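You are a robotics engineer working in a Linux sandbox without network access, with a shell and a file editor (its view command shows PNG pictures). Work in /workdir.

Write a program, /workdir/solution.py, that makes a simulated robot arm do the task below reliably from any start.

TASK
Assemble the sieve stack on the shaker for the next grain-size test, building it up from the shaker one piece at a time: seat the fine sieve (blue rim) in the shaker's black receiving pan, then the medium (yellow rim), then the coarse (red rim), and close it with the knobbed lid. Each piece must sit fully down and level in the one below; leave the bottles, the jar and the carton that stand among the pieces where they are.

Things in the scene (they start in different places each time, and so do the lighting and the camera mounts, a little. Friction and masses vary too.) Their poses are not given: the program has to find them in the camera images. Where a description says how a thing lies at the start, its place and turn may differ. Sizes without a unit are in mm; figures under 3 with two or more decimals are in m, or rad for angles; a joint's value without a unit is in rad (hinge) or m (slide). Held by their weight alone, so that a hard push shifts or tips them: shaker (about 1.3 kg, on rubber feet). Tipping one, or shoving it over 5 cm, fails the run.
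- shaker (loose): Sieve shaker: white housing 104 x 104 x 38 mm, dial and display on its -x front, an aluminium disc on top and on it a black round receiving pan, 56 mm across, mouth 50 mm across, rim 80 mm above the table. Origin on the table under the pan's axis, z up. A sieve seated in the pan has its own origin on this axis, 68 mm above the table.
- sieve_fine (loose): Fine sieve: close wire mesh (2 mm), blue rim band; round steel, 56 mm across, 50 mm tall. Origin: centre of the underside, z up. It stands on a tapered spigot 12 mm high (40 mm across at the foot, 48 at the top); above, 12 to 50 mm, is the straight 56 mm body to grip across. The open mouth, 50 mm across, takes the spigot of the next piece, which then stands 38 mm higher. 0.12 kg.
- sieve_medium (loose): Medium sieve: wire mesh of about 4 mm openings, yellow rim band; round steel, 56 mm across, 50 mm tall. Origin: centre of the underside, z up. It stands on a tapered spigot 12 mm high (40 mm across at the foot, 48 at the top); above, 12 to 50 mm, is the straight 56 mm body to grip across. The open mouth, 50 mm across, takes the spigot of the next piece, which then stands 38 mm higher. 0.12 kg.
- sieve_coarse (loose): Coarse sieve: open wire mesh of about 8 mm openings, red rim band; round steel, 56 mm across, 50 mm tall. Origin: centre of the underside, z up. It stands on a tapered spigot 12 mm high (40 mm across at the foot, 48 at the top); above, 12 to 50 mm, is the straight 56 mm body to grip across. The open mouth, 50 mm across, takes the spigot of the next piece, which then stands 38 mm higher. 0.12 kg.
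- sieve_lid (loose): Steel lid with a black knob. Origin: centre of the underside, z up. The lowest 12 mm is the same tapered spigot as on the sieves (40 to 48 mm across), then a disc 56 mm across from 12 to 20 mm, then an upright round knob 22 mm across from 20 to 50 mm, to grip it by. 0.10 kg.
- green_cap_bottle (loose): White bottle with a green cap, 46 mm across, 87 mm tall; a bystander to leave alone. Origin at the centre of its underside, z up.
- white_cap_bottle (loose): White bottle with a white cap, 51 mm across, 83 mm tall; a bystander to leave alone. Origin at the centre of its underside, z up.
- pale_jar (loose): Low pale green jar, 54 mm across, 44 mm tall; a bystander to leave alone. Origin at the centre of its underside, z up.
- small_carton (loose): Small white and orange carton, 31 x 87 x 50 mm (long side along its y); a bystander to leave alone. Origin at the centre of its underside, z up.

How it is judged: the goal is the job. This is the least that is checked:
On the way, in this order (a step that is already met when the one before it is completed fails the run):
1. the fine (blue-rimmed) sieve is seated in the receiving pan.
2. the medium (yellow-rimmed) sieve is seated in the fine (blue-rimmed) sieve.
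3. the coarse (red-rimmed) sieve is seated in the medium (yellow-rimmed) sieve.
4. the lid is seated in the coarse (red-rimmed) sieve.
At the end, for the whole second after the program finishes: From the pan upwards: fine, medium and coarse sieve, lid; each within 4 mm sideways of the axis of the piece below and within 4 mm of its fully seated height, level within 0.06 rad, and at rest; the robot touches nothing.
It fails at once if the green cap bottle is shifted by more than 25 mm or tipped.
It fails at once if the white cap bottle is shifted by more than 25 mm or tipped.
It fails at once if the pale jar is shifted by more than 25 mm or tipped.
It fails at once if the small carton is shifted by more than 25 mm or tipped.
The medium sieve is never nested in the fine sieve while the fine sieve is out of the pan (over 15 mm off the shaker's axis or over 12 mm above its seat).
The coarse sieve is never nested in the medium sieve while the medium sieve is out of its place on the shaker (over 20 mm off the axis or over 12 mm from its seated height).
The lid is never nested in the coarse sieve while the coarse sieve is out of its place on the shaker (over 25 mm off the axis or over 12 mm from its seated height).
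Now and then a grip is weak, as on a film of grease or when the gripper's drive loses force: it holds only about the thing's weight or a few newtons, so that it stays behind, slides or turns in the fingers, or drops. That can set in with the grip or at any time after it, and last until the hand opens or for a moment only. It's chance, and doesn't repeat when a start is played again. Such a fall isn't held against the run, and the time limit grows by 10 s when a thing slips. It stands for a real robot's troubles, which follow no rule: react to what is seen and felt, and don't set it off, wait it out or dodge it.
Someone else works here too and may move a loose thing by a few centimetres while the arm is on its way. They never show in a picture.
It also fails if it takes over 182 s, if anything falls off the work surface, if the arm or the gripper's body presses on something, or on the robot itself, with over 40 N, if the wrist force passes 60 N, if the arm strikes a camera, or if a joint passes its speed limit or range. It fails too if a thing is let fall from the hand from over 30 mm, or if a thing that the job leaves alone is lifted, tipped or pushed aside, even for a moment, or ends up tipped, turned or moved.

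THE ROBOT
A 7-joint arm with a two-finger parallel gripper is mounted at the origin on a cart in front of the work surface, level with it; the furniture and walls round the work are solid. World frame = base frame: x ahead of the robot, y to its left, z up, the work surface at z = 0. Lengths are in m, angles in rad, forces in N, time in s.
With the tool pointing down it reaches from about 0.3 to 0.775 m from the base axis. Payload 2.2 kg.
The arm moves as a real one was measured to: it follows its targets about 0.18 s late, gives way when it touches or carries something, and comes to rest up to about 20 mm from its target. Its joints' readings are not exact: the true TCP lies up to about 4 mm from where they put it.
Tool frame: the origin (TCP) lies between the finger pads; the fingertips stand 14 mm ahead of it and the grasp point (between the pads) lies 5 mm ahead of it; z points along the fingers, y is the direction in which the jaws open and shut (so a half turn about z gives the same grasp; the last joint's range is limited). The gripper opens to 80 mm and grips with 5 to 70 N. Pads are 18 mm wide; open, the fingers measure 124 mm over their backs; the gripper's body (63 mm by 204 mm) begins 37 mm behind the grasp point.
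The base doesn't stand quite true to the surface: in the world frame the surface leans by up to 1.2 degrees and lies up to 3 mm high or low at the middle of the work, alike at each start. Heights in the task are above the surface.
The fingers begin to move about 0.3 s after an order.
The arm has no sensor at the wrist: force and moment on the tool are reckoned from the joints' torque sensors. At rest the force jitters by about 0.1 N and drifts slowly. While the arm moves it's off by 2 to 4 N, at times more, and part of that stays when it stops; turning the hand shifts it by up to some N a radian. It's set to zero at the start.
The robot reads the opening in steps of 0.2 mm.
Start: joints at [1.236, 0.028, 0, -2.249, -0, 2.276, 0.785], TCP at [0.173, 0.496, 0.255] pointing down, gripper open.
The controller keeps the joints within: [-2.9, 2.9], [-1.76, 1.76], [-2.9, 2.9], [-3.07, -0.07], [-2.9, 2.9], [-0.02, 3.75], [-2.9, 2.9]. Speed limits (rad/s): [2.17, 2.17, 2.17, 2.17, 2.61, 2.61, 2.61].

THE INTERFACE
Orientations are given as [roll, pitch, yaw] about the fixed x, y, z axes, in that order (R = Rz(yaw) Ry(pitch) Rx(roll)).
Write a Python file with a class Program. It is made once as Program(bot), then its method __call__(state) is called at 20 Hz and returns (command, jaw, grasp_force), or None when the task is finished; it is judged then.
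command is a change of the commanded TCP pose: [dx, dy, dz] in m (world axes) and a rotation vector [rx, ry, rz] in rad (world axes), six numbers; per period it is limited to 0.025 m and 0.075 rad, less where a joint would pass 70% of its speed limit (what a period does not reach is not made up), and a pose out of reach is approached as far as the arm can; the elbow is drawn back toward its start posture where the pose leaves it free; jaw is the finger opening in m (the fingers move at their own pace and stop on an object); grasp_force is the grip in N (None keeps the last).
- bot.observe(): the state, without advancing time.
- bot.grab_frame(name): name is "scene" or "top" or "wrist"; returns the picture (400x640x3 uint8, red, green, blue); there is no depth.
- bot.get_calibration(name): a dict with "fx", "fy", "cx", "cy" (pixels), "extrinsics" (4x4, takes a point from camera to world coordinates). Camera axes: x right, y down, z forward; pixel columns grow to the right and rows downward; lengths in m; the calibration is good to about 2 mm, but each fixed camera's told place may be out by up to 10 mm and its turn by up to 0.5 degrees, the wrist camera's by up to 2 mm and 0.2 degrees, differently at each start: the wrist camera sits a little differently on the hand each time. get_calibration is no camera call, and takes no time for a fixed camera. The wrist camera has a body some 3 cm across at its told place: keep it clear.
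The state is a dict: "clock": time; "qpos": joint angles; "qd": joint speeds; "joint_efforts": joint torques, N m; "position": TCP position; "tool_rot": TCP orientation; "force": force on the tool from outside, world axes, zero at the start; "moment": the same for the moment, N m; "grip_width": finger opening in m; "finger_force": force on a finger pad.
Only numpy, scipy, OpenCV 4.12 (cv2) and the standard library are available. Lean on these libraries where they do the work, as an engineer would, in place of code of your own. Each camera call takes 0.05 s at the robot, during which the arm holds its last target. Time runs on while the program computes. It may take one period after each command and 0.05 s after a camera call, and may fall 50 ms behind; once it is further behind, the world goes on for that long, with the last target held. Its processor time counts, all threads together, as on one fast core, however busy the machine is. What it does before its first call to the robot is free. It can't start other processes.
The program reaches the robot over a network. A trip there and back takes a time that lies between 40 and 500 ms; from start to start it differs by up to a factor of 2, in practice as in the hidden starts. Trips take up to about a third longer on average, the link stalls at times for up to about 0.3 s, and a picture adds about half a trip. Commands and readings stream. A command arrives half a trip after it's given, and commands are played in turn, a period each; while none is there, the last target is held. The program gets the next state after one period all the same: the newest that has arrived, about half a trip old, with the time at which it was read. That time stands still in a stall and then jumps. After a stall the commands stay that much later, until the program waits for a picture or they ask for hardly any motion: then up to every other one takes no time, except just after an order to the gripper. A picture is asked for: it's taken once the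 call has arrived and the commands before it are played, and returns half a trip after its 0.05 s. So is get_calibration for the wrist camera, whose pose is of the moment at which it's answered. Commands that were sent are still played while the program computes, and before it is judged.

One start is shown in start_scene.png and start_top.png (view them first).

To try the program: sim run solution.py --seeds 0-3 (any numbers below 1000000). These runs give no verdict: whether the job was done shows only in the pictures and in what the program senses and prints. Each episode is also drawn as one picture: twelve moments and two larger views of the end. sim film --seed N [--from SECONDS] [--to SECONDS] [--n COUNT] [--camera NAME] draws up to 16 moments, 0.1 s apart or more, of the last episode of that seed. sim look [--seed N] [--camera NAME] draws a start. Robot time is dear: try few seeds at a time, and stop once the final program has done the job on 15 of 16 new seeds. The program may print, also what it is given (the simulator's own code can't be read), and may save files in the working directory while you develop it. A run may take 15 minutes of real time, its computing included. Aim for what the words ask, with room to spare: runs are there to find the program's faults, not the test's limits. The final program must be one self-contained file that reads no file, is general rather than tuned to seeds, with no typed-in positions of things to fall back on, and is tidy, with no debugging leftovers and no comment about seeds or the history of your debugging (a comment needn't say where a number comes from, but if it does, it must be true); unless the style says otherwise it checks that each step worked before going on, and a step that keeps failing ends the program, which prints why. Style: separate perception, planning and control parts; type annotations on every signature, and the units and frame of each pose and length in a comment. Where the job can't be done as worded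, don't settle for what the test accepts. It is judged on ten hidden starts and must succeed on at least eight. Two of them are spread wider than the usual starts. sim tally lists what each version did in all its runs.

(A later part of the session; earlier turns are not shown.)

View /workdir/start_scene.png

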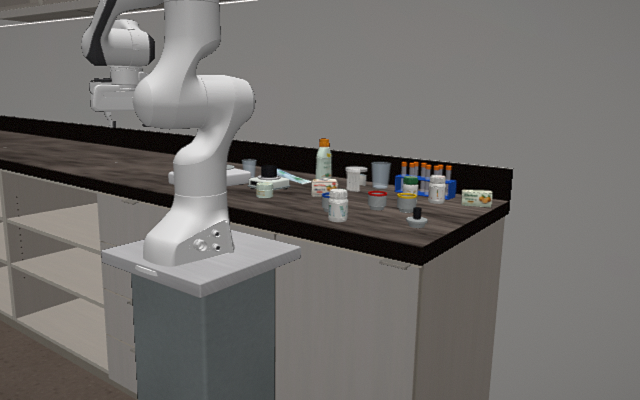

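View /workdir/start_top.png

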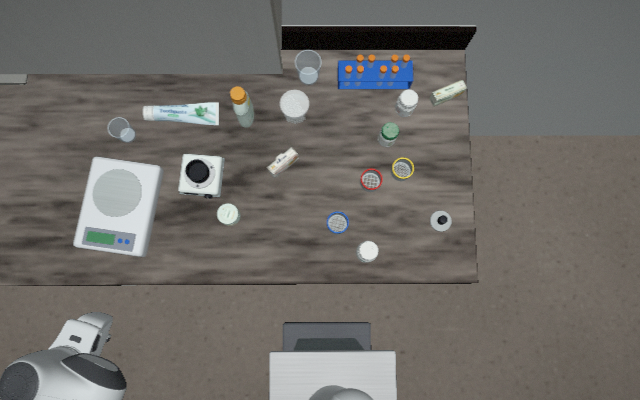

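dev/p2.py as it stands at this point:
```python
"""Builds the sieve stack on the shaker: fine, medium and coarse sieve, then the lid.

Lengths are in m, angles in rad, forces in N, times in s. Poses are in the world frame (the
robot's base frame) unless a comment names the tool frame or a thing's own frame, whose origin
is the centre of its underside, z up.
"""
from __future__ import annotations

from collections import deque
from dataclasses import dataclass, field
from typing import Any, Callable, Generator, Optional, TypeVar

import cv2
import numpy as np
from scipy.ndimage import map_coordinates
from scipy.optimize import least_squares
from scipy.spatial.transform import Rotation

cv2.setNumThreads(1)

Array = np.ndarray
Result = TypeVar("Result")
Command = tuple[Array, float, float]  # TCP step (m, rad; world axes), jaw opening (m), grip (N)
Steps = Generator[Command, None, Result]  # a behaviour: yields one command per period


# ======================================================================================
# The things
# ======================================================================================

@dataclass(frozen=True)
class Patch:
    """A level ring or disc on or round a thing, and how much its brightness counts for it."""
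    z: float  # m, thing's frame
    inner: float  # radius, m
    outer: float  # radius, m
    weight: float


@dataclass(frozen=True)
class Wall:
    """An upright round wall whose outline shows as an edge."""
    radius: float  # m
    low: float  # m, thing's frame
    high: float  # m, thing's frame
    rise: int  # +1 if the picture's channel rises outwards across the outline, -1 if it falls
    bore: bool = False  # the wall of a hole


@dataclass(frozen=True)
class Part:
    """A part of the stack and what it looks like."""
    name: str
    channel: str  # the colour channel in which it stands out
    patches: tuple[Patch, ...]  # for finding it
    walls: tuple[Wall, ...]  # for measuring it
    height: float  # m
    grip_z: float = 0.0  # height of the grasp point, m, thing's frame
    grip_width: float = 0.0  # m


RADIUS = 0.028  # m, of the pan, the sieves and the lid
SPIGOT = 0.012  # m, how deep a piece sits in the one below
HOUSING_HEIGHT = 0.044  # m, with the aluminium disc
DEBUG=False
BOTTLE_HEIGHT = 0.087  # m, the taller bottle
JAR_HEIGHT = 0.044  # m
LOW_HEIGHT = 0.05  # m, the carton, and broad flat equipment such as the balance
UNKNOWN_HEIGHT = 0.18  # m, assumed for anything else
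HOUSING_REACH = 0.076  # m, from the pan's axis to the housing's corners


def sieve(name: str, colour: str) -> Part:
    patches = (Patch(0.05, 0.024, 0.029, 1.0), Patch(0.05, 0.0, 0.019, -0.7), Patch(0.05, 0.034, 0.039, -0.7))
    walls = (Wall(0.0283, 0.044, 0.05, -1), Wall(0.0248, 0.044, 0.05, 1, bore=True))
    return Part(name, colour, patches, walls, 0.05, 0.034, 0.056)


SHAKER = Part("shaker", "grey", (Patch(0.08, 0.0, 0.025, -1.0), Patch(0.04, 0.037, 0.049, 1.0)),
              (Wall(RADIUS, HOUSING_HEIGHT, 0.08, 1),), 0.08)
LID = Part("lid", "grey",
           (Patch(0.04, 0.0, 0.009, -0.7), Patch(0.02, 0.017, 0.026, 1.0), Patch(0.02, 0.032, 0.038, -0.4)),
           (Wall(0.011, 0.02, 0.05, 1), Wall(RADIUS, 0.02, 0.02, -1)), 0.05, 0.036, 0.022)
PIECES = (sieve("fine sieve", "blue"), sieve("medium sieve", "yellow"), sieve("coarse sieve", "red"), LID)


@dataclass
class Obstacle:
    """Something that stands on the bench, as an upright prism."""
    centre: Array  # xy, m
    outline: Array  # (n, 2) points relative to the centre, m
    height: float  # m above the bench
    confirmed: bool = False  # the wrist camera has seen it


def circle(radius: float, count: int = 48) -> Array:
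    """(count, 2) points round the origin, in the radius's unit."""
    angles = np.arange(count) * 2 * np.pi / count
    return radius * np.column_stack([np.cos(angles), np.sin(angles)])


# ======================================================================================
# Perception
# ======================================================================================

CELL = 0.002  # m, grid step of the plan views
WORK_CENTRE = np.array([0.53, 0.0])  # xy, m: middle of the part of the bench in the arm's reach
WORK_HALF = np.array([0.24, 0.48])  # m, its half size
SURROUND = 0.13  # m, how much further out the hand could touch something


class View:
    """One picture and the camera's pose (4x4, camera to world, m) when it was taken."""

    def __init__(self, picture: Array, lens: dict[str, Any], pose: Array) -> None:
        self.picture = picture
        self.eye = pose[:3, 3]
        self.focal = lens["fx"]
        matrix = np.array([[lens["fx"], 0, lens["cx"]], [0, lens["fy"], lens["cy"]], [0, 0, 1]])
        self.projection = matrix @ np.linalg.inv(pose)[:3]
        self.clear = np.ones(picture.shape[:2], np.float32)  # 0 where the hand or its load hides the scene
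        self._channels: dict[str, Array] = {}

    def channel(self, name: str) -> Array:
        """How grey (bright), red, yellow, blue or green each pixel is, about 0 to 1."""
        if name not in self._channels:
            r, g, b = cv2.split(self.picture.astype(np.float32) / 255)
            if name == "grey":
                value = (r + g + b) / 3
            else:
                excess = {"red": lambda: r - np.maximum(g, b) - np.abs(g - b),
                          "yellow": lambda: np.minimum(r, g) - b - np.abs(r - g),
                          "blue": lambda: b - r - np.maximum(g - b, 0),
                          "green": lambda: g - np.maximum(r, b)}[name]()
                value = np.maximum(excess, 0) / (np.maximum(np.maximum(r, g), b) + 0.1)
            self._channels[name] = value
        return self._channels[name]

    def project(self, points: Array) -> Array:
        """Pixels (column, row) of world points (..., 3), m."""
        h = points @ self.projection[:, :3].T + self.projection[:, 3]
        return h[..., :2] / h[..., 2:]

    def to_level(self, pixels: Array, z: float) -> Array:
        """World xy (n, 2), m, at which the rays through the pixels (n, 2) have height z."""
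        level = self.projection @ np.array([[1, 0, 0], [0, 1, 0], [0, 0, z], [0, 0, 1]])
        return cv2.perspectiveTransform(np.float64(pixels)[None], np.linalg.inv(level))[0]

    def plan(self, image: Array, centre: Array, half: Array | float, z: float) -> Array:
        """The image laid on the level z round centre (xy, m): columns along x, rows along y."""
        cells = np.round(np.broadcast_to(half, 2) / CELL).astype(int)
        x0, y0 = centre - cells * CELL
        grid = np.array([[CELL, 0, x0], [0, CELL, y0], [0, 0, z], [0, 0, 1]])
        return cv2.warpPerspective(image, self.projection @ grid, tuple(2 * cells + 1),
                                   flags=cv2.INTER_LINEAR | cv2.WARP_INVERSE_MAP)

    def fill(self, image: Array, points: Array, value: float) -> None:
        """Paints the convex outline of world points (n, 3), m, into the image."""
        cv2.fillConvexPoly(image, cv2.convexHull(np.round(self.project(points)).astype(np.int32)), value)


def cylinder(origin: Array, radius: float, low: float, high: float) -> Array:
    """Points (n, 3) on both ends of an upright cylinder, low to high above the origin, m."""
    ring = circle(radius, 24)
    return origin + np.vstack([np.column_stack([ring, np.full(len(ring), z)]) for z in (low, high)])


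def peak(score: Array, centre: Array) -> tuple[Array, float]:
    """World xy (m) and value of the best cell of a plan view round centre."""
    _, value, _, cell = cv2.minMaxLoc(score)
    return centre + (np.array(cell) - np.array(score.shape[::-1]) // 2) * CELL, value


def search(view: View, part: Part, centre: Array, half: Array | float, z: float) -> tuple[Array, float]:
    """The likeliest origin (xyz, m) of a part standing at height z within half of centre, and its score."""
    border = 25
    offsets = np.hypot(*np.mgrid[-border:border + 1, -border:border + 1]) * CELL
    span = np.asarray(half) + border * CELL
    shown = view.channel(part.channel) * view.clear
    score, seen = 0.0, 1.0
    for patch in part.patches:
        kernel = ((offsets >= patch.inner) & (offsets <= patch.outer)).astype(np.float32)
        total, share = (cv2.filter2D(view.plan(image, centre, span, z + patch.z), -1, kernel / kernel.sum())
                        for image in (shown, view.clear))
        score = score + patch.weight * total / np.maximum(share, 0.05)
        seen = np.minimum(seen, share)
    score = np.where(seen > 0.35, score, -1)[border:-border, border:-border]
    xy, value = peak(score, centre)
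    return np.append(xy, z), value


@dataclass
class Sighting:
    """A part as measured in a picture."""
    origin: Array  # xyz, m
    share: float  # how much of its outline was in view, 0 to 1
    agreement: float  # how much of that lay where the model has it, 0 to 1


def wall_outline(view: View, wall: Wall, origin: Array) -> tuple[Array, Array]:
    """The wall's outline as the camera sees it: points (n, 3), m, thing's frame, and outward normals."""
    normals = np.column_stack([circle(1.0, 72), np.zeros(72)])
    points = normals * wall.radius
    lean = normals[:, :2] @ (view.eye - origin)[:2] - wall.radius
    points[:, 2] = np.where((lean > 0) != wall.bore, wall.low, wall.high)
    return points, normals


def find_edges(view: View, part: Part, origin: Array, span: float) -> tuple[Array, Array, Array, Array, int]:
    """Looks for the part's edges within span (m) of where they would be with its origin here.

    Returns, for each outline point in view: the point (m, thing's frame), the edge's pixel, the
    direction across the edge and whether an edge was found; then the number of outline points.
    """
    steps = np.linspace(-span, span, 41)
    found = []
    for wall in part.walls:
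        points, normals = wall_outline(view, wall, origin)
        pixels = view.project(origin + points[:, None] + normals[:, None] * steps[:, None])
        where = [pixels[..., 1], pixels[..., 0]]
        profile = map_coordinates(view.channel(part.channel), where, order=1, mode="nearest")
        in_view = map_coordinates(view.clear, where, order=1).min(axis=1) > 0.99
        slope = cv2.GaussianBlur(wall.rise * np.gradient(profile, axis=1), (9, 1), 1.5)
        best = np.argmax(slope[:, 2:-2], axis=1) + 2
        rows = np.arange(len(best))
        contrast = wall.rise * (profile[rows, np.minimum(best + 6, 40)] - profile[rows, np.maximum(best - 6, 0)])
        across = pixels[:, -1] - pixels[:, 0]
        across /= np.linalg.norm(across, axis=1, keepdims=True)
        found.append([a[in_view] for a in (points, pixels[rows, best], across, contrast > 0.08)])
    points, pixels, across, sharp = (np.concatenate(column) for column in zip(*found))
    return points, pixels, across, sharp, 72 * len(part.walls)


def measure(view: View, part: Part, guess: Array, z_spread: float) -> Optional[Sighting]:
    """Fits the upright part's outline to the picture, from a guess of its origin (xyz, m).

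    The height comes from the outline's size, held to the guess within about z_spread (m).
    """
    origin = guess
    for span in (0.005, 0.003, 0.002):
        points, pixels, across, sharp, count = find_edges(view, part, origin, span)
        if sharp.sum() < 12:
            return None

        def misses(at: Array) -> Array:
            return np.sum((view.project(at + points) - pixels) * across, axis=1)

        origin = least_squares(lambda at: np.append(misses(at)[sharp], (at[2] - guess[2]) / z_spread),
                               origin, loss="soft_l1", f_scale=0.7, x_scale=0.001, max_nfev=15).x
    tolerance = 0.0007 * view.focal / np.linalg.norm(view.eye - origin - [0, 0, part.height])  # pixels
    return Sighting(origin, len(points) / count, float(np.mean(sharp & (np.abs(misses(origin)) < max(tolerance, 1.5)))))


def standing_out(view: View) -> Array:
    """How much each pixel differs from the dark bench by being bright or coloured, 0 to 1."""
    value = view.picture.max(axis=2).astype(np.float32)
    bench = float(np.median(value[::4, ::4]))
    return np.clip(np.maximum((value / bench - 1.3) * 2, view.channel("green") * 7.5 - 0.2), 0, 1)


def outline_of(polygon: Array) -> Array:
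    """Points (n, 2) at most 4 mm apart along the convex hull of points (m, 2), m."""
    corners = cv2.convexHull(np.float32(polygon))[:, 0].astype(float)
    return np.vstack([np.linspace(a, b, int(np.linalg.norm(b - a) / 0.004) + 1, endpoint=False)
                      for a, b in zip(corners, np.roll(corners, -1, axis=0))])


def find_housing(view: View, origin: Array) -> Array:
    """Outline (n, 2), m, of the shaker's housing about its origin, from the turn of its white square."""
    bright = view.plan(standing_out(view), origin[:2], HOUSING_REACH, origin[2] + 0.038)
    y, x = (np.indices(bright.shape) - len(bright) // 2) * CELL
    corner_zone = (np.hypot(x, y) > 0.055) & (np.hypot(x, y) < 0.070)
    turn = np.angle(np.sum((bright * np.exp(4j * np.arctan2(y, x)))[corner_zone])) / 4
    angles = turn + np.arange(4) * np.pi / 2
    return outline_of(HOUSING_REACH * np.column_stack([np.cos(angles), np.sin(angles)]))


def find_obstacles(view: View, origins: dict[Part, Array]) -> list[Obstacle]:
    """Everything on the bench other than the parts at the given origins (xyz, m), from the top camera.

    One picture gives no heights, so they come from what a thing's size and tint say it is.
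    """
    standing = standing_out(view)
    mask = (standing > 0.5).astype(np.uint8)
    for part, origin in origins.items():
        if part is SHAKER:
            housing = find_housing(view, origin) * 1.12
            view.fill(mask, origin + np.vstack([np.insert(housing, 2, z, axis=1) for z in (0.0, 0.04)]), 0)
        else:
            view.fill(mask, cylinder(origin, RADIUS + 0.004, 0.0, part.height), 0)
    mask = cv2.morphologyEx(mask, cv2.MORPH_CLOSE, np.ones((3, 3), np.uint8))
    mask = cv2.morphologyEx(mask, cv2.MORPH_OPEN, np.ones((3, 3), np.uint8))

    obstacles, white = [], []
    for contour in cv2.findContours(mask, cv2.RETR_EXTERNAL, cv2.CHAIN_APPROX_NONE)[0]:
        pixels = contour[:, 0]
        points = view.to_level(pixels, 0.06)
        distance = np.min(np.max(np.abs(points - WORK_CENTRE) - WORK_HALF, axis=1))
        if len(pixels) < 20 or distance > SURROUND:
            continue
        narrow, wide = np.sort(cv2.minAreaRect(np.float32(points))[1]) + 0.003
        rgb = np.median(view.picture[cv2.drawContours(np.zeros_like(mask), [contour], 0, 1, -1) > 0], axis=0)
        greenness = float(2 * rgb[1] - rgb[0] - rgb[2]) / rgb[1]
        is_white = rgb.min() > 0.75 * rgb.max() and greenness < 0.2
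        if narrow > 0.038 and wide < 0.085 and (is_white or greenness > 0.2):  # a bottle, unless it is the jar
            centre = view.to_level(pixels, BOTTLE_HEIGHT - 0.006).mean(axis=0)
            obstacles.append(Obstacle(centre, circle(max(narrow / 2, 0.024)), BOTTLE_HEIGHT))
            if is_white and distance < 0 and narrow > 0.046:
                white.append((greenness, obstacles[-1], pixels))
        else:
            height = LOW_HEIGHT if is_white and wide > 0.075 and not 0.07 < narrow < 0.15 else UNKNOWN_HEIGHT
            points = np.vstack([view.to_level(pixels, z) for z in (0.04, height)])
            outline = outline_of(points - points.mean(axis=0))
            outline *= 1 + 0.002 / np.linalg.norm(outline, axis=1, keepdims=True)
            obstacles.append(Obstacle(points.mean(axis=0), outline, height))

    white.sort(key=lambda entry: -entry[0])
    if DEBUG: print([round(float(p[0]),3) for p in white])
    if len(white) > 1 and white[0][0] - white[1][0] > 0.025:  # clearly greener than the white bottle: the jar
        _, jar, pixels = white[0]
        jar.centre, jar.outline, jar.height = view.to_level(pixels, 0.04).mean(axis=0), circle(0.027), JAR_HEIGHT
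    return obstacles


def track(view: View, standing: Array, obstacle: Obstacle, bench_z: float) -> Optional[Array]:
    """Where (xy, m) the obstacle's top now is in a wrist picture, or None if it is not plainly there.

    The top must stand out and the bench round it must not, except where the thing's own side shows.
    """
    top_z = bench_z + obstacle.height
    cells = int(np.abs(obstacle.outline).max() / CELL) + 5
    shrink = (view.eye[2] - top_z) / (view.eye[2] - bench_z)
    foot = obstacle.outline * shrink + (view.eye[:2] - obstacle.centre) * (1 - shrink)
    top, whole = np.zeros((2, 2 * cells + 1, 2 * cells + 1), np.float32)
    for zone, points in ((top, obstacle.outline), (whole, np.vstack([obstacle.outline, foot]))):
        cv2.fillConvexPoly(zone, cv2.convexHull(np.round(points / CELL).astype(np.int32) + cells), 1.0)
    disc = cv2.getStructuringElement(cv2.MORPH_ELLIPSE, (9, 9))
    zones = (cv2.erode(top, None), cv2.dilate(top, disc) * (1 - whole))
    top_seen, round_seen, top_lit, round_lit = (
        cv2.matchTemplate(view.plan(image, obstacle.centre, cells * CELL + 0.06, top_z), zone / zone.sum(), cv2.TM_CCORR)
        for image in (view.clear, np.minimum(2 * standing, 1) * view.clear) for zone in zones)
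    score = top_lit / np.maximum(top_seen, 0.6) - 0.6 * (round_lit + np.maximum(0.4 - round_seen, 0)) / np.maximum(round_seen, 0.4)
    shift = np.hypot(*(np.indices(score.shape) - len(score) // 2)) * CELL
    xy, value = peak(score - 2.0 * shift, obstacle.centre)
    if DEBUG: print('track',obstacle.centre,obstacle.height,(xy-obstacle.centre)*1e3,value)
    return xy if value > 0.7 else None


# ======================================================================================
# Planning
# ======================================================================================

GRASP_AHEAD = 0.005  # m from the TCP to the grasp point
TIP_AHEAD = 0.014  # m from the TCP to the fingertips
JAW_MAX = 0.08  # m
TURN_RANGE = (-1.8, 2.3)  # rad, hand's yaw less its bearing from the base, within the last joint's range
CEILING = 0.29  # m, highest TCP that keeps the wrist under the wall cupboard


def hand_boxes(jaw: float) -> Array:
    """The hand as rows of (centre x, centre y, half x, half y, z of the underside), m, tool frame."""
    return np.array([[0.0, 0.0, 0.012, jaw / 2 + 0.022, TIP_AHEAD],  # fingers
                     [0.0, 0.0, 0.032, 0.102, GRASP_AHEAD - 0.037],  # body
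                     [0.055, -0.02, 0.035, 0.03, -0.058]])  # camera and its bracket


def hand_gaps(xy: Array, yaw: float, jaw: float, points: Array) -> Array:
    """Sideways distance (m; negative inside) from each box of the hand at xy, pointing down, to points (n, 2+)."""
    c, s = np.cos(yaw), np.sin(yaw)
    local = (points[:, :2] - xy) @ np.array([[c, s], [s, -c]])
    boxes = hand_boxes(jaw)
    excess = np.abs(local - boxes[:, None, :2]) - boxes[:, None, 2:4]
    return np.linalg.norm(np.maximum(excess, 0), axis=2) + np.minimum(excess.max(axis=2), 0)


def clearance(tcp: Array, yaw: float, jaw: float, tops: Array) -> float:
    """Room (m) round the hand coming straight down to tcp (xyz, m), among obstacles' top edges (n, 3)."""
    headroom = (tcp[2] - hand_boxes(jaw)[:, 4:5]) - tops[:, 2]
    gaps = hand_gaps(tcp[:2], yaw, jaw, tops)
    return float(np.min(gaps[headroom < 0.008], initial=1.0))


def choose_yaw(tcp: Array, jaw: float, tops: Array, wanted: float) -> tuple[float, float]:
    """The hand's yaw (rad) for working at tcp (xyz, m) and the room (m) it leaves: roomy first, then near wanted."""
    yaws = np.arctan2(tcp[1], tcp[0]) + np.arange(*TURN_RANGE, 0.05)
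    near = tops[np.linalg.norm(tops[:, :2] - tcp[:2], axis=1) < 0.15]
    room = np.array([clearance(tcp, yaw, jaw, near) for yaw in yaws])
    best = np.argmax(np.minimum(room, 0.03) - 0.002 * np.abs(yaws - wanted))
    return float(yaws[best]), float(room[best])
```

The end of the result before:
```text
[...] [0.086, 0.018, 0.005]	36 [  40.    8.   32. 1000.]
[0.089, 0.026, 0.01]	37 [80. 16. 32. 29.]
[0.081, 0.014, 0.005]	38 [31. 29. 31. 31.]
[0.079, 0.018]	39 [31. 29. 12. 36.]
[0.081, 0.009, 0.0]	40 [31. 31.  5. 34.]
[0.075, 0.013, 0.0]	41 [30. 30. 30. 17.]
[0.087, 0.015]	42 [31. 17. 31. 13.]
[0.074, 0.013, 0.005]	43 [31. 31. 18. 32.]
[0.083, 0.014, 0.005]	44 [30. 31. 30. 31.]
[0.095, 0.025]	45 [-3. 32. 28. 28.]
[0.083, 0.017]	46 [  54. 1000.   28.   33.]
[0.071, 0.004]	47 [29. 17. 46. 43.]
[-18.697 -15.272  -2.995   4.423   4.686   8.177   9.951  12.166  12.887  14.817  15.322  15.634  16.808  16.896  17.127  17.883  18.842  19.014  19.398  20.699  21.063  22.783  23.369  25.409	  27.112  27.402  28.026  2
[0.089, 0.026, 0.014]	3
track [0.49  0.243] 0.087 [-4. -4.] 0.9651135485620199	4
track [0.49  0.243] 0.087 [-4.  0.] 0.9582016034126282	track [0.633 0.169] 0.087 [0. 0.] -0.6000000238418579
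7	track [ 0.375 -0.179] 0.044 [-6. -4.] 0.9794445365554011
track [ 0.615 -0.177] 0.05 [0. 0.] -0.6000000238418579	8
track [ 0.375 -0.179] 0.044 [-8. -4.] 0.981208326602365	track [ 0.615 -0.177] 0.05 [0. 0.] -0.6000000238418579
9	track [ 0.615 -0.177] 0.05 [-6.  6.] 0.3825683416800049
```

```bash
cd /workdir; python3 - <<'E'
s=open('dev/p2.py').read()
s=s.replace("if is_white and distance < 0 and narrow > 0.046:","if is_white and distance < 0:")
a=s.index("        else:\n            height = LOW_HEIGHT"); b=s.index("    white.sort")
s=s[:a]+'''        elif is_white and wide > 0.075 and not 0.07 < narrow < 0.15:  # the carton, a tube, the balance
            points = view.to_level(pixels, LOW_HEIGHT - 0.005)
            outline = outline_of(points - points.mean(axis=0))
            outline *= 1 + 0.003 / np.linalg.norm(outline, axis=1, keepdims=True)
            obstacles.append(Obstacle(points.mean(axis=0), outline, LOW_HEIGHT))
        else:  # it could be anywhere along its rays
            points = np.vstack([view.to_level(pixels, z) for z in np.linspace(0.06, UNKNOWN_HEIGHT, 4)])
            obstacles.append(Obstacle(points.mean(axis=0), points - points.mean(axis=0), UNKNOWN_HEIGHT))

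'''+s[b:]
open('dev/p2.py','w').write(s)
import re
s=re.sub(r".*DEBUG.*\n","",s)
s+='''

def travel_height(start: Array, end: Array, load: float, tops: Array) -> float:
    """Lowest TCP height (m) for going from start to end (xy, m) with something load (m) below the TCP."""
    way = np.linspace(start, end, 25)
    distance = np.linalg.norm(tops[:, None, :2] - way, axis=2).min(axis=1)
    under_load = np.max(tops[distance < 0.085, 2], initial=0.0) + load
    under_body = np.max(tops[distance < 0.135, 2], initial=0.0) - 0.032
    return float(max(under_load, under_body) + 0.025)


# ======================================================================================
# Control
# ======================================================================================

PERIOD = 0.05  # s
GRIP = 35.0  # N


class Setback(Exception):
    """A step did not work and can be tried again."""


class Dropped(Setback):
    """The piece has left the fingers."""


class Stuck(Exception):
    """The job cannot go on."""


def hand_rotation(yaw: float) -> Rotation:
    """Tool to world, pointing down with this yaw (rad)."""
    return Rotation.from_euler("xyz", [np.pi, 0.0, yaw])


class Arm:
    """Leads the hand along a reference, and trims the commands by the error with which the arm follows."""

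    def __init__(self, state: dict[str, Any]) -> None:
        self.state = state
        self.goal = np.append(state["position"], state["tool_rot"][2])  # reference: TCP xyz (m), yaw (rad)
        self.trim = np.zeros(6)  # added to the reference: m and rotation vector in rad, world axes
        self.sent = (self.position, hand_rotation(self.goal[3]))  # the pose commanded so far
        self.jaw = JAW_MAX  # m
        self.holding: Optional[float] = None  # m, the opening at which a piece is held
        self.lag = 0.5  # s from a command until its effect is read

    @property
    def position(self) -> Array:
        """TCP xyz, m."""
        return np.array(self.state["position"])

    @property
    def rotation(self) -> Rotation:
        """Tool to world."""
        return Rotation.from_euler("xyz", self.state["tool_rot"])

    def error(self) -> Array:
        """Reference less reading: m and rotation vector in rad, world axes."""
        turn = hand_rotation(self.goal[3]) * self.rotation.inv()
        return np.append(self.goal[:3] - self.position, turn.as_rotvec())

    def tick(self, trimmed: Array | float = 0.0) -> Steps[None]:
        """One period; trimmed says (0 to 1, per axis) how much of the error is worked off."""
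        limit = np.repeat([0.025, 0.08], 3)
        self.trim = np.clip(self.trim + trimmed * self.error() * PERIOD * 0.55 / self.lag, -limit, limit)
        position = self.goal[:3] + self.trim[:3]
        rotation = Rotation.from_rotvec(self.trim[3:]) * hand_rotation(self.goal[3])
        step = np.append(position - self.sent[0], (rotation * self.sent[1].inv()).as_rotvec())
        self.sent = (position, rotation)
        yield step, self.jaw, GRIP
        if self.holding is not None and self.state["grip_width"] < self.holding - 0.008:
            self.holding = None
            raise Dropped("it slipped out of the fingers")

    def wait(self, seconds: float) -> Steps[None]:
        for _ in range(round(seconds / PERIOD)):
            yield from self.tick()

    def move(self, *stops: Array, speed: float = 0.25) -> Steps[None]:
        """Moves through the stops (TCP xyz in m, yaw in rad) at a mean speed (m/s), rounding the corners."""
        start, legs, clock = self.goal, [], 0.0
        for leg in np.diff([self.goal, *stops], axis=0):
            length = np.linalg.norm(leg[:3])
            if length < 1e-5 and abs(leg[3]) < 1e-4:
                continue
            duration = max(length / speed, np.sqrt(length / 0.15), abs(leg[3]) / 0.8, np.sqrt(abs(leg[3])), 0.2)
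            if legs:
                clock -= min(0.3 * duration, 0.3 * legs[-1][2])
            legs.append((leg, clock, duration))
            clock += duration
        for now in np.arange(PERIOD, clock + PERIOD, PERIOD):
            done = [np.clip((now - begin) / duration, 0, 1) for _, begin, duration in legs]
            self.goal = start + sum(leg[0] * (1 - np.cos(np.pi * u)) / 2 for leg, u in zip(legs, done))
            yield from self.tick()

    def rest(self) -> Steps[None]:
        """Waits until the arm has played its commands and stands still."""
        yield from self.wait(self.lag - 0.15)
        for _ in range(30):
            if np.abs(self.state["qd"]).max() < 0.03:
                return
            yield from self.tick()

    def home_in(self, sideways: float, upwards: float, patience: float = 2.5) -> Steps[None]:
        """Trims until the TCP is within the tolerances (m) of the reference, for at most patience (s)."""
        yield from self.rest()
        for _ in range(round(patience / PERIOD)):
            error = self.error()
            if np.hypot(*error[:2]) < sideways and abs(error[2]) < upwards and np.abs(error[3:]).max() < 0.025:
                return
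            yield from self.tick(1.0)

    def lower(self, z: float, speed: float, force: float, beyond: float = 0.0) -> Steps[bool]:
        """Goes straight down at speed (m/s) to TCP height z, or beyond (m) further; True if force (N) stops it."""
        recent = deque([self.state["force"][2]] * 3, maxlen=3)
        before = self.state["force"][2]
        hold = np.array([1.0, 1.0, 0.0, 1.0, 1.0, 1.0])
        waited = 0.0
        while waited < self.lag:
            step = min(speed * PERIOD, self.goal[2] - (z - beyond))
            self.goal = self.goal - [0.0, 0.0, step, 0.0]
            waited += PERIOD * (step < 1e-6)
            yield from self.tick(hold)
            recent.append(self.state["force"][2])
            if min(recent) - before > force:
                return True
        return False

    def open(self, width: float) -> Steps[None]:
        """Opens the fingers to width (m)."""
        self.holding, self.jaw = None, width
        for _ in range(50):
            yield from self.tick()
            if self.state["grip_width"] > width - 0.006:
                return

    def close(self) -> Steps[float]:
        """Closes the fingers; returns the opening (m) at which they stop."""
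        opening, self.jaw = self.state["grip_width"], 0.0
        widths = deque([opening], maxlen=4)
        for _ in range(70):
            clock = self.state["clock"]
            yield from self.tick()
            if self.state["clock"] > clock:
                widths.append(self.state["grip_width"])
            if widths[-1] < opening - 0.004 and np.ptp(widths) < 0.0005:
                break
        return float(widths[-1])


# ======================================================================================
# The job
# ======================================================================================

ATTEMPTS = 4  # per piece
LOOK_HEIGHT = 0.19  # m, TCP height from which the wrist camera sees all that the hand will come down on


class Program:
    """Finds, picks, seats and checks one piece after the other."""

    def __init__(self, bot: Any) -> None:
        self.bot = bot
        self.arm = Arm(bot.observe())
        self.lenses = {name: bot.get_calibration(name) for name in ("top", "wrist")}
        self.arm.state = bot.observe()
        self.mount = np.linalg.inv(self.tool_pose()) @ self.lenses["wrist"]["extrinsics"]  # camera to tool, m
        self.parked = self.arm.goal.copy()  # TCP xyz (m), yaw (rad), out of the top camera's way
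        self.origins: dict[Part, Array] = {}  # xyz, m
        self.stack: list[Part] = [SHAKER]
        self.housing = circle(HOUSING_REACH)  # outline about the shaker's origin, m
        self.obstacles: list[Obstacle] = []
        self.bench_z = 0.0  # m, height of the bench where it was last measured
        self.steps = self.run()

    def __call__(self, state: dict[str, Any]) -> Optional[Command]:
        self.arm.state = state
        return next(self.steps, None)

    def say(self, text: str) -> None:
        print(f"{self.arm.state['clock']:6.1f} s  {text}")

    # ---- looking ----

    def tool_pose(self) -> Array:
        """4x4, tool to world, m."""
        pose = np.eye(4)
        pose[:3, :3], pose[:3, 3] = self.arm.rotation.as_matrix(), self.arm.position
        return pose

    def top_view(self) -> View:
        return View(self.bot.grab_frame("top"), self.lenses["top"], self.lenses["top"]["extrinsics"])

    def wrist_view(self) -> View:
        """A wrist picture with the fingers masked out."""
        picture = self.bot.grab_frame("wrist")
        self.arm.state = self.bot.observe()
        tool = self.tool_pose()
        view = View(picture, self.lenses["wrist"], tool @ self.mount)
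        gap = self.arm.state["grip_width"] / 2 - 0.002
        for side in (-1, 1):
            corners = np.array([[x, side * y, z, 1.0] for x in (-0.012, 0.012)
                                for y, z in ((gap, 0.016), (gap + 0.018, 0.016), (gap, -0.02), (gap + 0.03, -0.02))])
            view.fill(view.clear, (corners @ tool.T)[:, :3], 0.0)
        return view

    def survey(self) -> None:
        """Maps the whole bench from the top camera."""
        asked = self.arm.state["clock"]
        view = self.top_view()
        self.arm.lag = float(np.clip(self.bot.observe()["clock"] - asked + 0.2, 0.45, 0.8))
        for part in (SHAKER, *PIECES):
            self.origins[part], score = search(view, part, WORK_CENTRE, WORK_HALF, 0.0)
            if score < 0.12:
                raise Stuck(f"the {part.name} is not to be seen")
        self.housing = find_housing(view, self.origins[SHAKER])
        self.obstacles = find_obstacles(view, self.origins)

    def sight(self, view: View, part: Part, near: Array, half: float) -> Optional[Array]:
        """The origin (xyz, m) of the upright part within half (m) of near (xyz, m), if it is clearly there."""
        guess, score = search(view, part, near[:2], half, near[2])
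        seen = measure(view, part, guess, 0.01) if score > 0.1 else None
        return seen.origin if seen and seen.share > 0.45 and seen.agreement > 0.6 else None

    def update_map(self, view: View, piece: Part) -> None:
        """Corrects the places of all that stands round the piece, as far as the wrist picture shows it."""
        here = self.origins[piece]
        for part, origin in self.origins.items():
            loose = part is not piece and part not in self.stack
            if loose and np.linalg.norm(origin[:2] - here[:2]) < 0.16:
                seen = self.sight(view, part, np.append(origin[:2], self.bench_z), 0.05)
                if seen is not None:
                    self.origins[part] = seen
        top = self.origins[self.stack[-1]]
        if np.linalg.norm(top[:2] - here[:2]) < 0.2:
            seen = self.sight(view, self.stack[-1], top, 0.05)
            if seen is not None:
                self.origins[self.stack[-1]] = seen
        standing, shifts = standing_out(view), []
        for obstacle in self.obstacles:
            small = obstacle.height <= BOTTLE_HEIGHT and np.abs(obstacle.outline).max() < 0.06
            if small and np.linalg.norm(obstacle.centre - here[:2]) < 0.19:
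                xy = track(view, standing, obstacle, self.bench_z)
                if xy is not None:
                    obstacle.centre, obstacle.confirmed = xy, True

    def tops(self, without: Optional[Part] = None) -> Array:
        """Points (n, 3), m, along the top edges of everything on the bench."""
        top = self.origins[self.stack[-1]]
        edges = [(o.centre + o.outline, self.bench_z + o.height) for o in self.obstacles]
        edges.append((top[:2] + self.housing, self.bench_z + HOUSING_HEIGHT))
        edges += [(origin[:2] + circle(RADIUS), origin[2] + part.height) for part, origin in self.origins.items()
                  if part is not without and part not in self.stack[:-1]]
        return np.vstack([np.insert(points, 2, z, axis=1) for points, z in edges])

    def in_hand(self, view: View, piece: Part, expected: Array) -> Optional[Array]:
        """The held piece's origin (m, tool frame), near expected or slid down from it; None if it is askew or gone."""
        best = None
        for slid in (0.0, 0.006, 0.012, 0.018):
            seen = measure(view, piece, self.arm.position + self.arm.rotation.apply(expected + [0, 0, slid]), 0.01)
            if seen and (best is None or seen.agreement > best.agreement):
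                best = seen
            if best and best.agreement > 0.8:
                break
        if best is None or best.agreement < 0.55:
            return None
        return self.arm.rotation.inv().apply(best.origin - self.arm.position)

    # ---- moving ----

    def travel(self, tcp: Array, yaw: float, load: float = TIP_AHEAD, carried: Optional[Part] = None) -> Steps[None]:
        """Up, over and down to tcp (xyz, m) and yaw (rad), with something load (m) below the TCP."""
        start = self.arm.goal
        height = min(travel_height(start[:2], tcp[:2], load, self.tops(carried)), CEILING)
        stops = [np.array([*start[:2], max(start[2], height), start[3]]),
                 np.array([*tcp[:2], max(tcp[2], height), yaw]), np.append(tcp, yaw)]
        middle = (stops[0] + stops[1]) / 2
        if np.hypot(*middle[:2]) < 0.34:  # keep away from the arm's own base
            middle[:2] *= 0.4 / np.hypot(*middle[:2])
            stops.insert(1, middle)
        yield from self.arm.move(*stops)

    def approach(self, piece: Part, jaw: float) -> Steps[float]:
        """Hovers over the piece, turned so that the hand can come down on it; returns the room left (m)."""
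        for _ in range(4):
            origin = self.origins[piece]
            lift = np.array([0.0, 0.0, piece.grip_z + GRASP_AHEAD])
            yaw, _ = choose_yaw(origin + lift, jaw, self.tops(piece), np.arctan2(origin[1], origin[0]))
            yield from self.travel(np.append(origin[:2], max(LOOK_HEIGHT, origin[2] + 0.13)), yaw)
            yield from self.arm.rest()
            view = self.wrist_view()
            seen = self.sight(view, piece, origin, 0.08)
            if seen is None:
                raise Setback("it is not where it was seen")
            self.origins[piece] = seen
            if seen[2] < 0.02:
                self.bench_z = seen[2]
            self.update_map(view, piece)
            better, room = choose_yaw(seen + lift, jaw, self.tops(piece), yaw)
            if np.linalg.norm(seen[:2] - origin[:2]) < 0.025 and abs(better - yaw) < 0.4:
                yield from self.arm.move(np.array([*seen[:2], self.arm.goal[2], better]))
                return room
        raise Setback("it will not keep still")

    def pick(self, piece: Part) -> Steps[Array]:
        """Grasps the piece and raises it a little; returns its origin in the tool frame (m)."""
        arm = self.arm
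        arm.jaw = jaw = min(piece.grip_width + 0.028, JAW_MAX)
        room = yield from self.approach(piece, jaw)
        if room < -0.006:
            raise Setback(f"the hand lacks {-room * 1000:.0f} mm of room to reach it")
        origin, yaw = self.origins[piece], arm.goal[3]
        yield from arm.move(np.array([*origin[:2], origin[2] + piece.height + TIP_AHEAD + 0.02, yaw]))
        yield from arm.home_in(0.003, 0.005, 1.0)
        seen = self.sight(self.wrist_view(), piece, origin, 0.05)
        if seen is not None:
            self.origins[piece] = seen
        if seen is None or np.linalg.norm(seen[:2] - origin[:2]) > 0.01:
            raise Setback("it has been moved")
        yield from arm.move(np.array([*seen[:2], arm.goal[2], yaw]))
        grasp_z = seen[2] + piece.grip_z + GRASP_AHEAD
        if (yield from arm.lower(grasp_z, 0.045, 7.0)):
            raise Setback("the hand touched something on the way down")
        yield from arm.home_in(0.002, 0.003, 1.5)
        width = yield from arm.close()
        if abs(width - piece.grip_width) > 0.004:
            yield from arm.open(jaw)
            raise Setback(f"the fingers closed to {width * 1000:.0f} mm")
        arm.holding = width
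        return arm.rotation.inv().apply(seen - arm.position) * [1, 0, 1]

    def put_down(self, piece: Part, held: Array, place: Array) -> Steps[None]:
        """Sets the held piece (origin at held, m, tool frame) back where the TCP took it (xyz in m, yaw in rad)."""
        arm = self.arm
        above = place[:3] + [0, 0, 0.03]
        if np.linalg.norm(arm.goal[:2] - place[:2]) > 0.005:
            yield from self.travel(above, place[3], held[2] + 0.02, piece)
        yield from arm.rest()
        yield from arm.lower(place[2], 0.025, 5.0, 0.004)
        yield from arm.open(min(piece.grip_width + 0.028, JAW_MAX))

    def look_at_stack(self, piece: Part, held: Array, half: float) -> tuple[Optional[Array], View]:
        """Where the held piece is (m, tool frame; None if askew), and the picture with that piece masked out."""
        view = self.wrist_view()
        now = self.in_hand(view, piece, held)
        origin = self.arm.position + self.arm.rotation.apply(held if now is None else now)
        view.fill(view.clear, np.vstack([cylinder(origin, RADIUS + 0.001, SPIGOT, 0.02 if piece is LID else piece.height),
                                         cylinder(origin, 0.021, 0.0, SPIGOT)]), 0.0)
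        return now, view

    def place(self, piece: Part, held: Array) -> Steps[None]:
        """Carries the piece (origin at held, m, tool frame) to the stack and seats it."""
        arm, base = self.arm, self.stack[-1]
        taken = arm.goal.copy()
        yield from arm.move(taken + [0, 0, 0.025, 0])
        yield from arm.rest()
        now = self.in_hand(self.wrist_view(), piece, held)
        if now is None or now[2] - held[2] > 0.006:
            yield from self.put_down(piece, held, taken)
            raise Setback("it slid in the fingers")
        held = now

        def over_stack(gap: float, behind: float) -> Array:
            """TCP xyz (m) with the piece's foot gap (m) above the stack's rim and behind (m) it in the hand's x."""
            foot = self.origins[base] + [0, 0, base.height + gap]
            return foot - hand_rotation(yaw).apply(held + [behind, 0, 0])

        top = self.origins[base]
        bearing = np.arctan2(top[1], top[0])
        yaw, _ = choose_yaw(top + [0, 0, base.height - SPIGOT + held[2]], JAW_MAX, self.tops(piece)[self.tops(piece)[:, 2] > 0.17] if False else np.vstack([np.insert(o.centre + o.outline, 2, o.height, axis=1) for o in self.obstacles]),
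                            float(np.clip(arm.goal[3], bearing - 0.8, bearing + 0.8)))
        yield from self.travel(over_stack(0.028, 0.045), yaw, held[2], piece)
        yield from arm.rest()
        now, view = self.look_at_stack(piece, held, 0.07)
        seen = self.sight(view, base, top, 0.07)
        if now is None or seen is None:
            yield from self.put_down(piece, held, taken)
            raise Setback("it turned in the fingers" if now is None else f"the {base.name} is not where it was seen")
        held, self.origins[base] = now, seen
        target = over_stack(0.01, 0.0)
        yield from arm.move(np.array([*target[:2], arm.goal[2], yaw]), np.append(target, yaw))
        yield from arm.home_in(0.0012, 0.004)
        now, view = self.look_at_stack(piece, held, 0.07)
        again = measure(view, base, seen, 0.0003)
        self.say(f"again {again} vs {seen} held {now} {held} err {arm.error()}")
        seat_z = over_stack(-SPIGOT, 0.0)[2]
        touched = yield from arm.lower(seat_z, 0.02, 5.0, 0.012)
        yield from arm.wait(arm.lag)
        self.say(f"touched {touched} high {arm.position[2] - seat_z} err {arm.error()} F {arm.state['force']}")
        yield from arm.move(np.array([*arm.goal[:2], arm.position[2], yaw]))
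        yield from arm.open(min(piece.grip_width + 0.028, JAW_MAX))
        self.origins[piece] = self.origins[base] + [0, 0, base.height - SPIGOT]

    def check(self, piece: Part) -> Steps[None]:
        """Withdraws from the released piece and checks that it sits in its seat."""
        arm, seat = self.arm, self.origins[piece]
        yield from arm.move(np.array([*arm.goal[:2], seat[2] + piece.height + TIP_AHEAD + 0.035, arm.goal[3]]))
        yield from arm.rest()
        seen = self.sight(self.wrist_view(), piece, seat, 0.03)
        if seen is None:
            raise Setback("it is not in its seat")
        self.say(f"off {(seen - seat) * 1000}")
        self.origins[piece] = seen

    def run(self) -> Steps[None]:
        try:
            self.survey()
            for piece in PIECES:
                for _ in range(ATTEMPTS):
                    try:
                        held = yield from self.pick(piece)
                        yield from self.place(piece, held)
                        yield from self.check(piece)
                        break
                    except Setback as setback:
                        self.say(f"{piece.name}: {setback}")
                else:
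                    raise Stuck(f"the {piece.name} could not be seated in {ATTEMPTS} attempts")
                self.stack.append(piece)
                self.say(f"{piece.name} seated")
        except Stuck as reason:
            self.say(f"giving up: {reason}")
'''
open('solution.py','w').write(s)
E
cat > dev/mk.py <<'E'
# builds dev/rec.py = solution + recorder (+ optional extra file)
import sys
s=open('/workdir/solution.py').read()
s+='''
import pickle, zlib, os
np.set_printoptions(precision=4,suppress=True,linewidth=220)
_P=Program; _m=measure; _t=track
REC=dict(log=[],views=[],meas=[],track=[])
_vi=View.__init__
def _init(self,picture,lens,pose):
    _vi(self,picture,lens,pose); self.idx=len(REC['views']); REC['views'].append((picture,lens,pose,dict(PROG.arm.state)))
View.__init__=_init
def measure(view,part,guess,*a,**k):
    r=_m(view,part,guess,*a,**k); REC['meas'].append((view.idx,part.name,guess,r and dict(r.__dict__))); return r
def track(view,st,o,z):
    r=_t(view,st,o,z); REC['track'].append((view.idx,o.centre.copy(),o.height,r)); return r
class Program(_P):
    def __init__(s,bot):
        global PROG; PROG=s
        super().__init__(bot)
    def __call__(s,st):
        try: r=super().__call__(st)
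        except Exception:
            import traceback; print(traceback.format_exc()); r=None
        REC['log'].append((dict(st),s.arm.goal.copy(),s.arm.trim.copy(),s.arm.jaw))
        if r is None or len(REC['log'])%400==0 and False:
            n='/workdir/dev/data/r%03d.pkl'%len(os.listdir('/workdir/dev/data')); pickle.dump(REC,open(n,'wb')); print('saved',n,'lag',s.arm.lag)
        return r
'''
for f in sys.argv[1:]: s+=open(f).read()
open('/workdir/dev/rec.py','w').write(s)
E
python3 dev/t2.py | grep -A1 '^47'; python3 dev/mk.py; time sim run dev/rec.py --seeds 0
```

```text
47 [29. 32. 49. 43.]
[-4.408 -2.238  5.416  6.453  9.951 11.101 13.792 15.634 15.828 16.591 17.127 17.883 18.083 18.842 19.398 19.844 20.147 20.699 21.063 23.369 23.814 25.409 27.402 27.797 28.169 28.357 29.447 29.65
seed 0: ran (108.08 s, 0.48 s of it while the program computed)
  peaks (forces smoothed over 0.04 s; joint_speed as a share of its limit): {'wrist_N': 6.04, 'joint_speed': 0.37}
  printed:
      24.9 s  again Sighting(origin=array([ 0.5437,  0.3416, -0.0013]), share=0.3888888888888889, agreement=1.0) vs [ 0.5441  0.341  -0.0013] held [-0.0017  0.0008  0.0419] [-0.0021 -0.0001  0.0413] err [ 0.      0.0005 -0.0002  0.0003  0.0012  0.001 ]
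      27.1 s  touched True high 0.0001145661708207707 err [ 0.0011 -0.0024 -0.0121 -0.0032  0.     -0.0004] F [  1.8581 -10.6563   5.8627]
      29.8 s  off [0.5364 0.8513 0.4799]
      29.8 s  fine sieve seated
      46.7 s  again Sighting(origin=array([0.5453, 0.3416, 0.0677]), share=0.16666666666666666, agreement=1.0) vs [0.5464 0.3398 0.0677] held [0.0005 0.0008 0.0411] [0.0006 0.0021 0.0409] err [-0.001   0.0004  0.0009 -0.0048  0.0147 -0.0003]
      49.1 s  touched True high -0.00042615558294217815 err [ 0.0006 -0.0005 -0.0116  0.0044 -0.0048 -0.0009] F [ 3.0683 -6.9436  4.8523]
      51.7 s  off [-1.4893  1.4108 -0.257 ]
      51.7 s  medium sieve seated
      73.9 s  again Sighting(origin=array([0.5448, 0.3414, 0.106 ]), share=0.1736111111111111, agreement=1.0) vs [0.5456 0.3404 0.106 ] held [-0.0011  0.0008  0.0413] [-0.0018  0.0007  0.0405] err [-0.0011 -0.0006  0.0012 -0.0008  0.0018  0.    ]
      76.7 s  touched True high -0.0004362444215991468 err [-0.0019 -0.0015 -0.0116  0.0017 -0.0028  0.    ] F [ 2.9339 -7.3951  3.4827]
      79.5 s  off [ 0.3985  0.8698 -0.7659]
      79.5 s  coarse sieve seated
     101.2 s  again Sighting(origin=array([0.5458, 0.3417, 0.1442]), share=0.16666666666666666, agreement=1.0) vs [0.5464 0.3405 0.1442] held [0.001  0.0001 0.0349] [0.0004 0.     0.0348] err [-0.0017 -0.001   0.0017 -0.002   0.0034 -0.0001]
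     104.0 s  touched True high -0.0005924310389064102 err [-0.0015 -0.0009 -0.0114  0.0001  0.0009 -0.0002] F [ 3.9416 -8.2444  3.4784]
     106.6 s  off [-0.3255 -0.9591 -5.1501]
     106.6 s  lid seated
    saved /workdir/dev/data/r001.pkl lag 0.575
seed 0 drawn, picture: /workdir/pics/film_2_0.png
1 run

real	2m18.467s
user	0m0.027s
sys	0m0.009s
```

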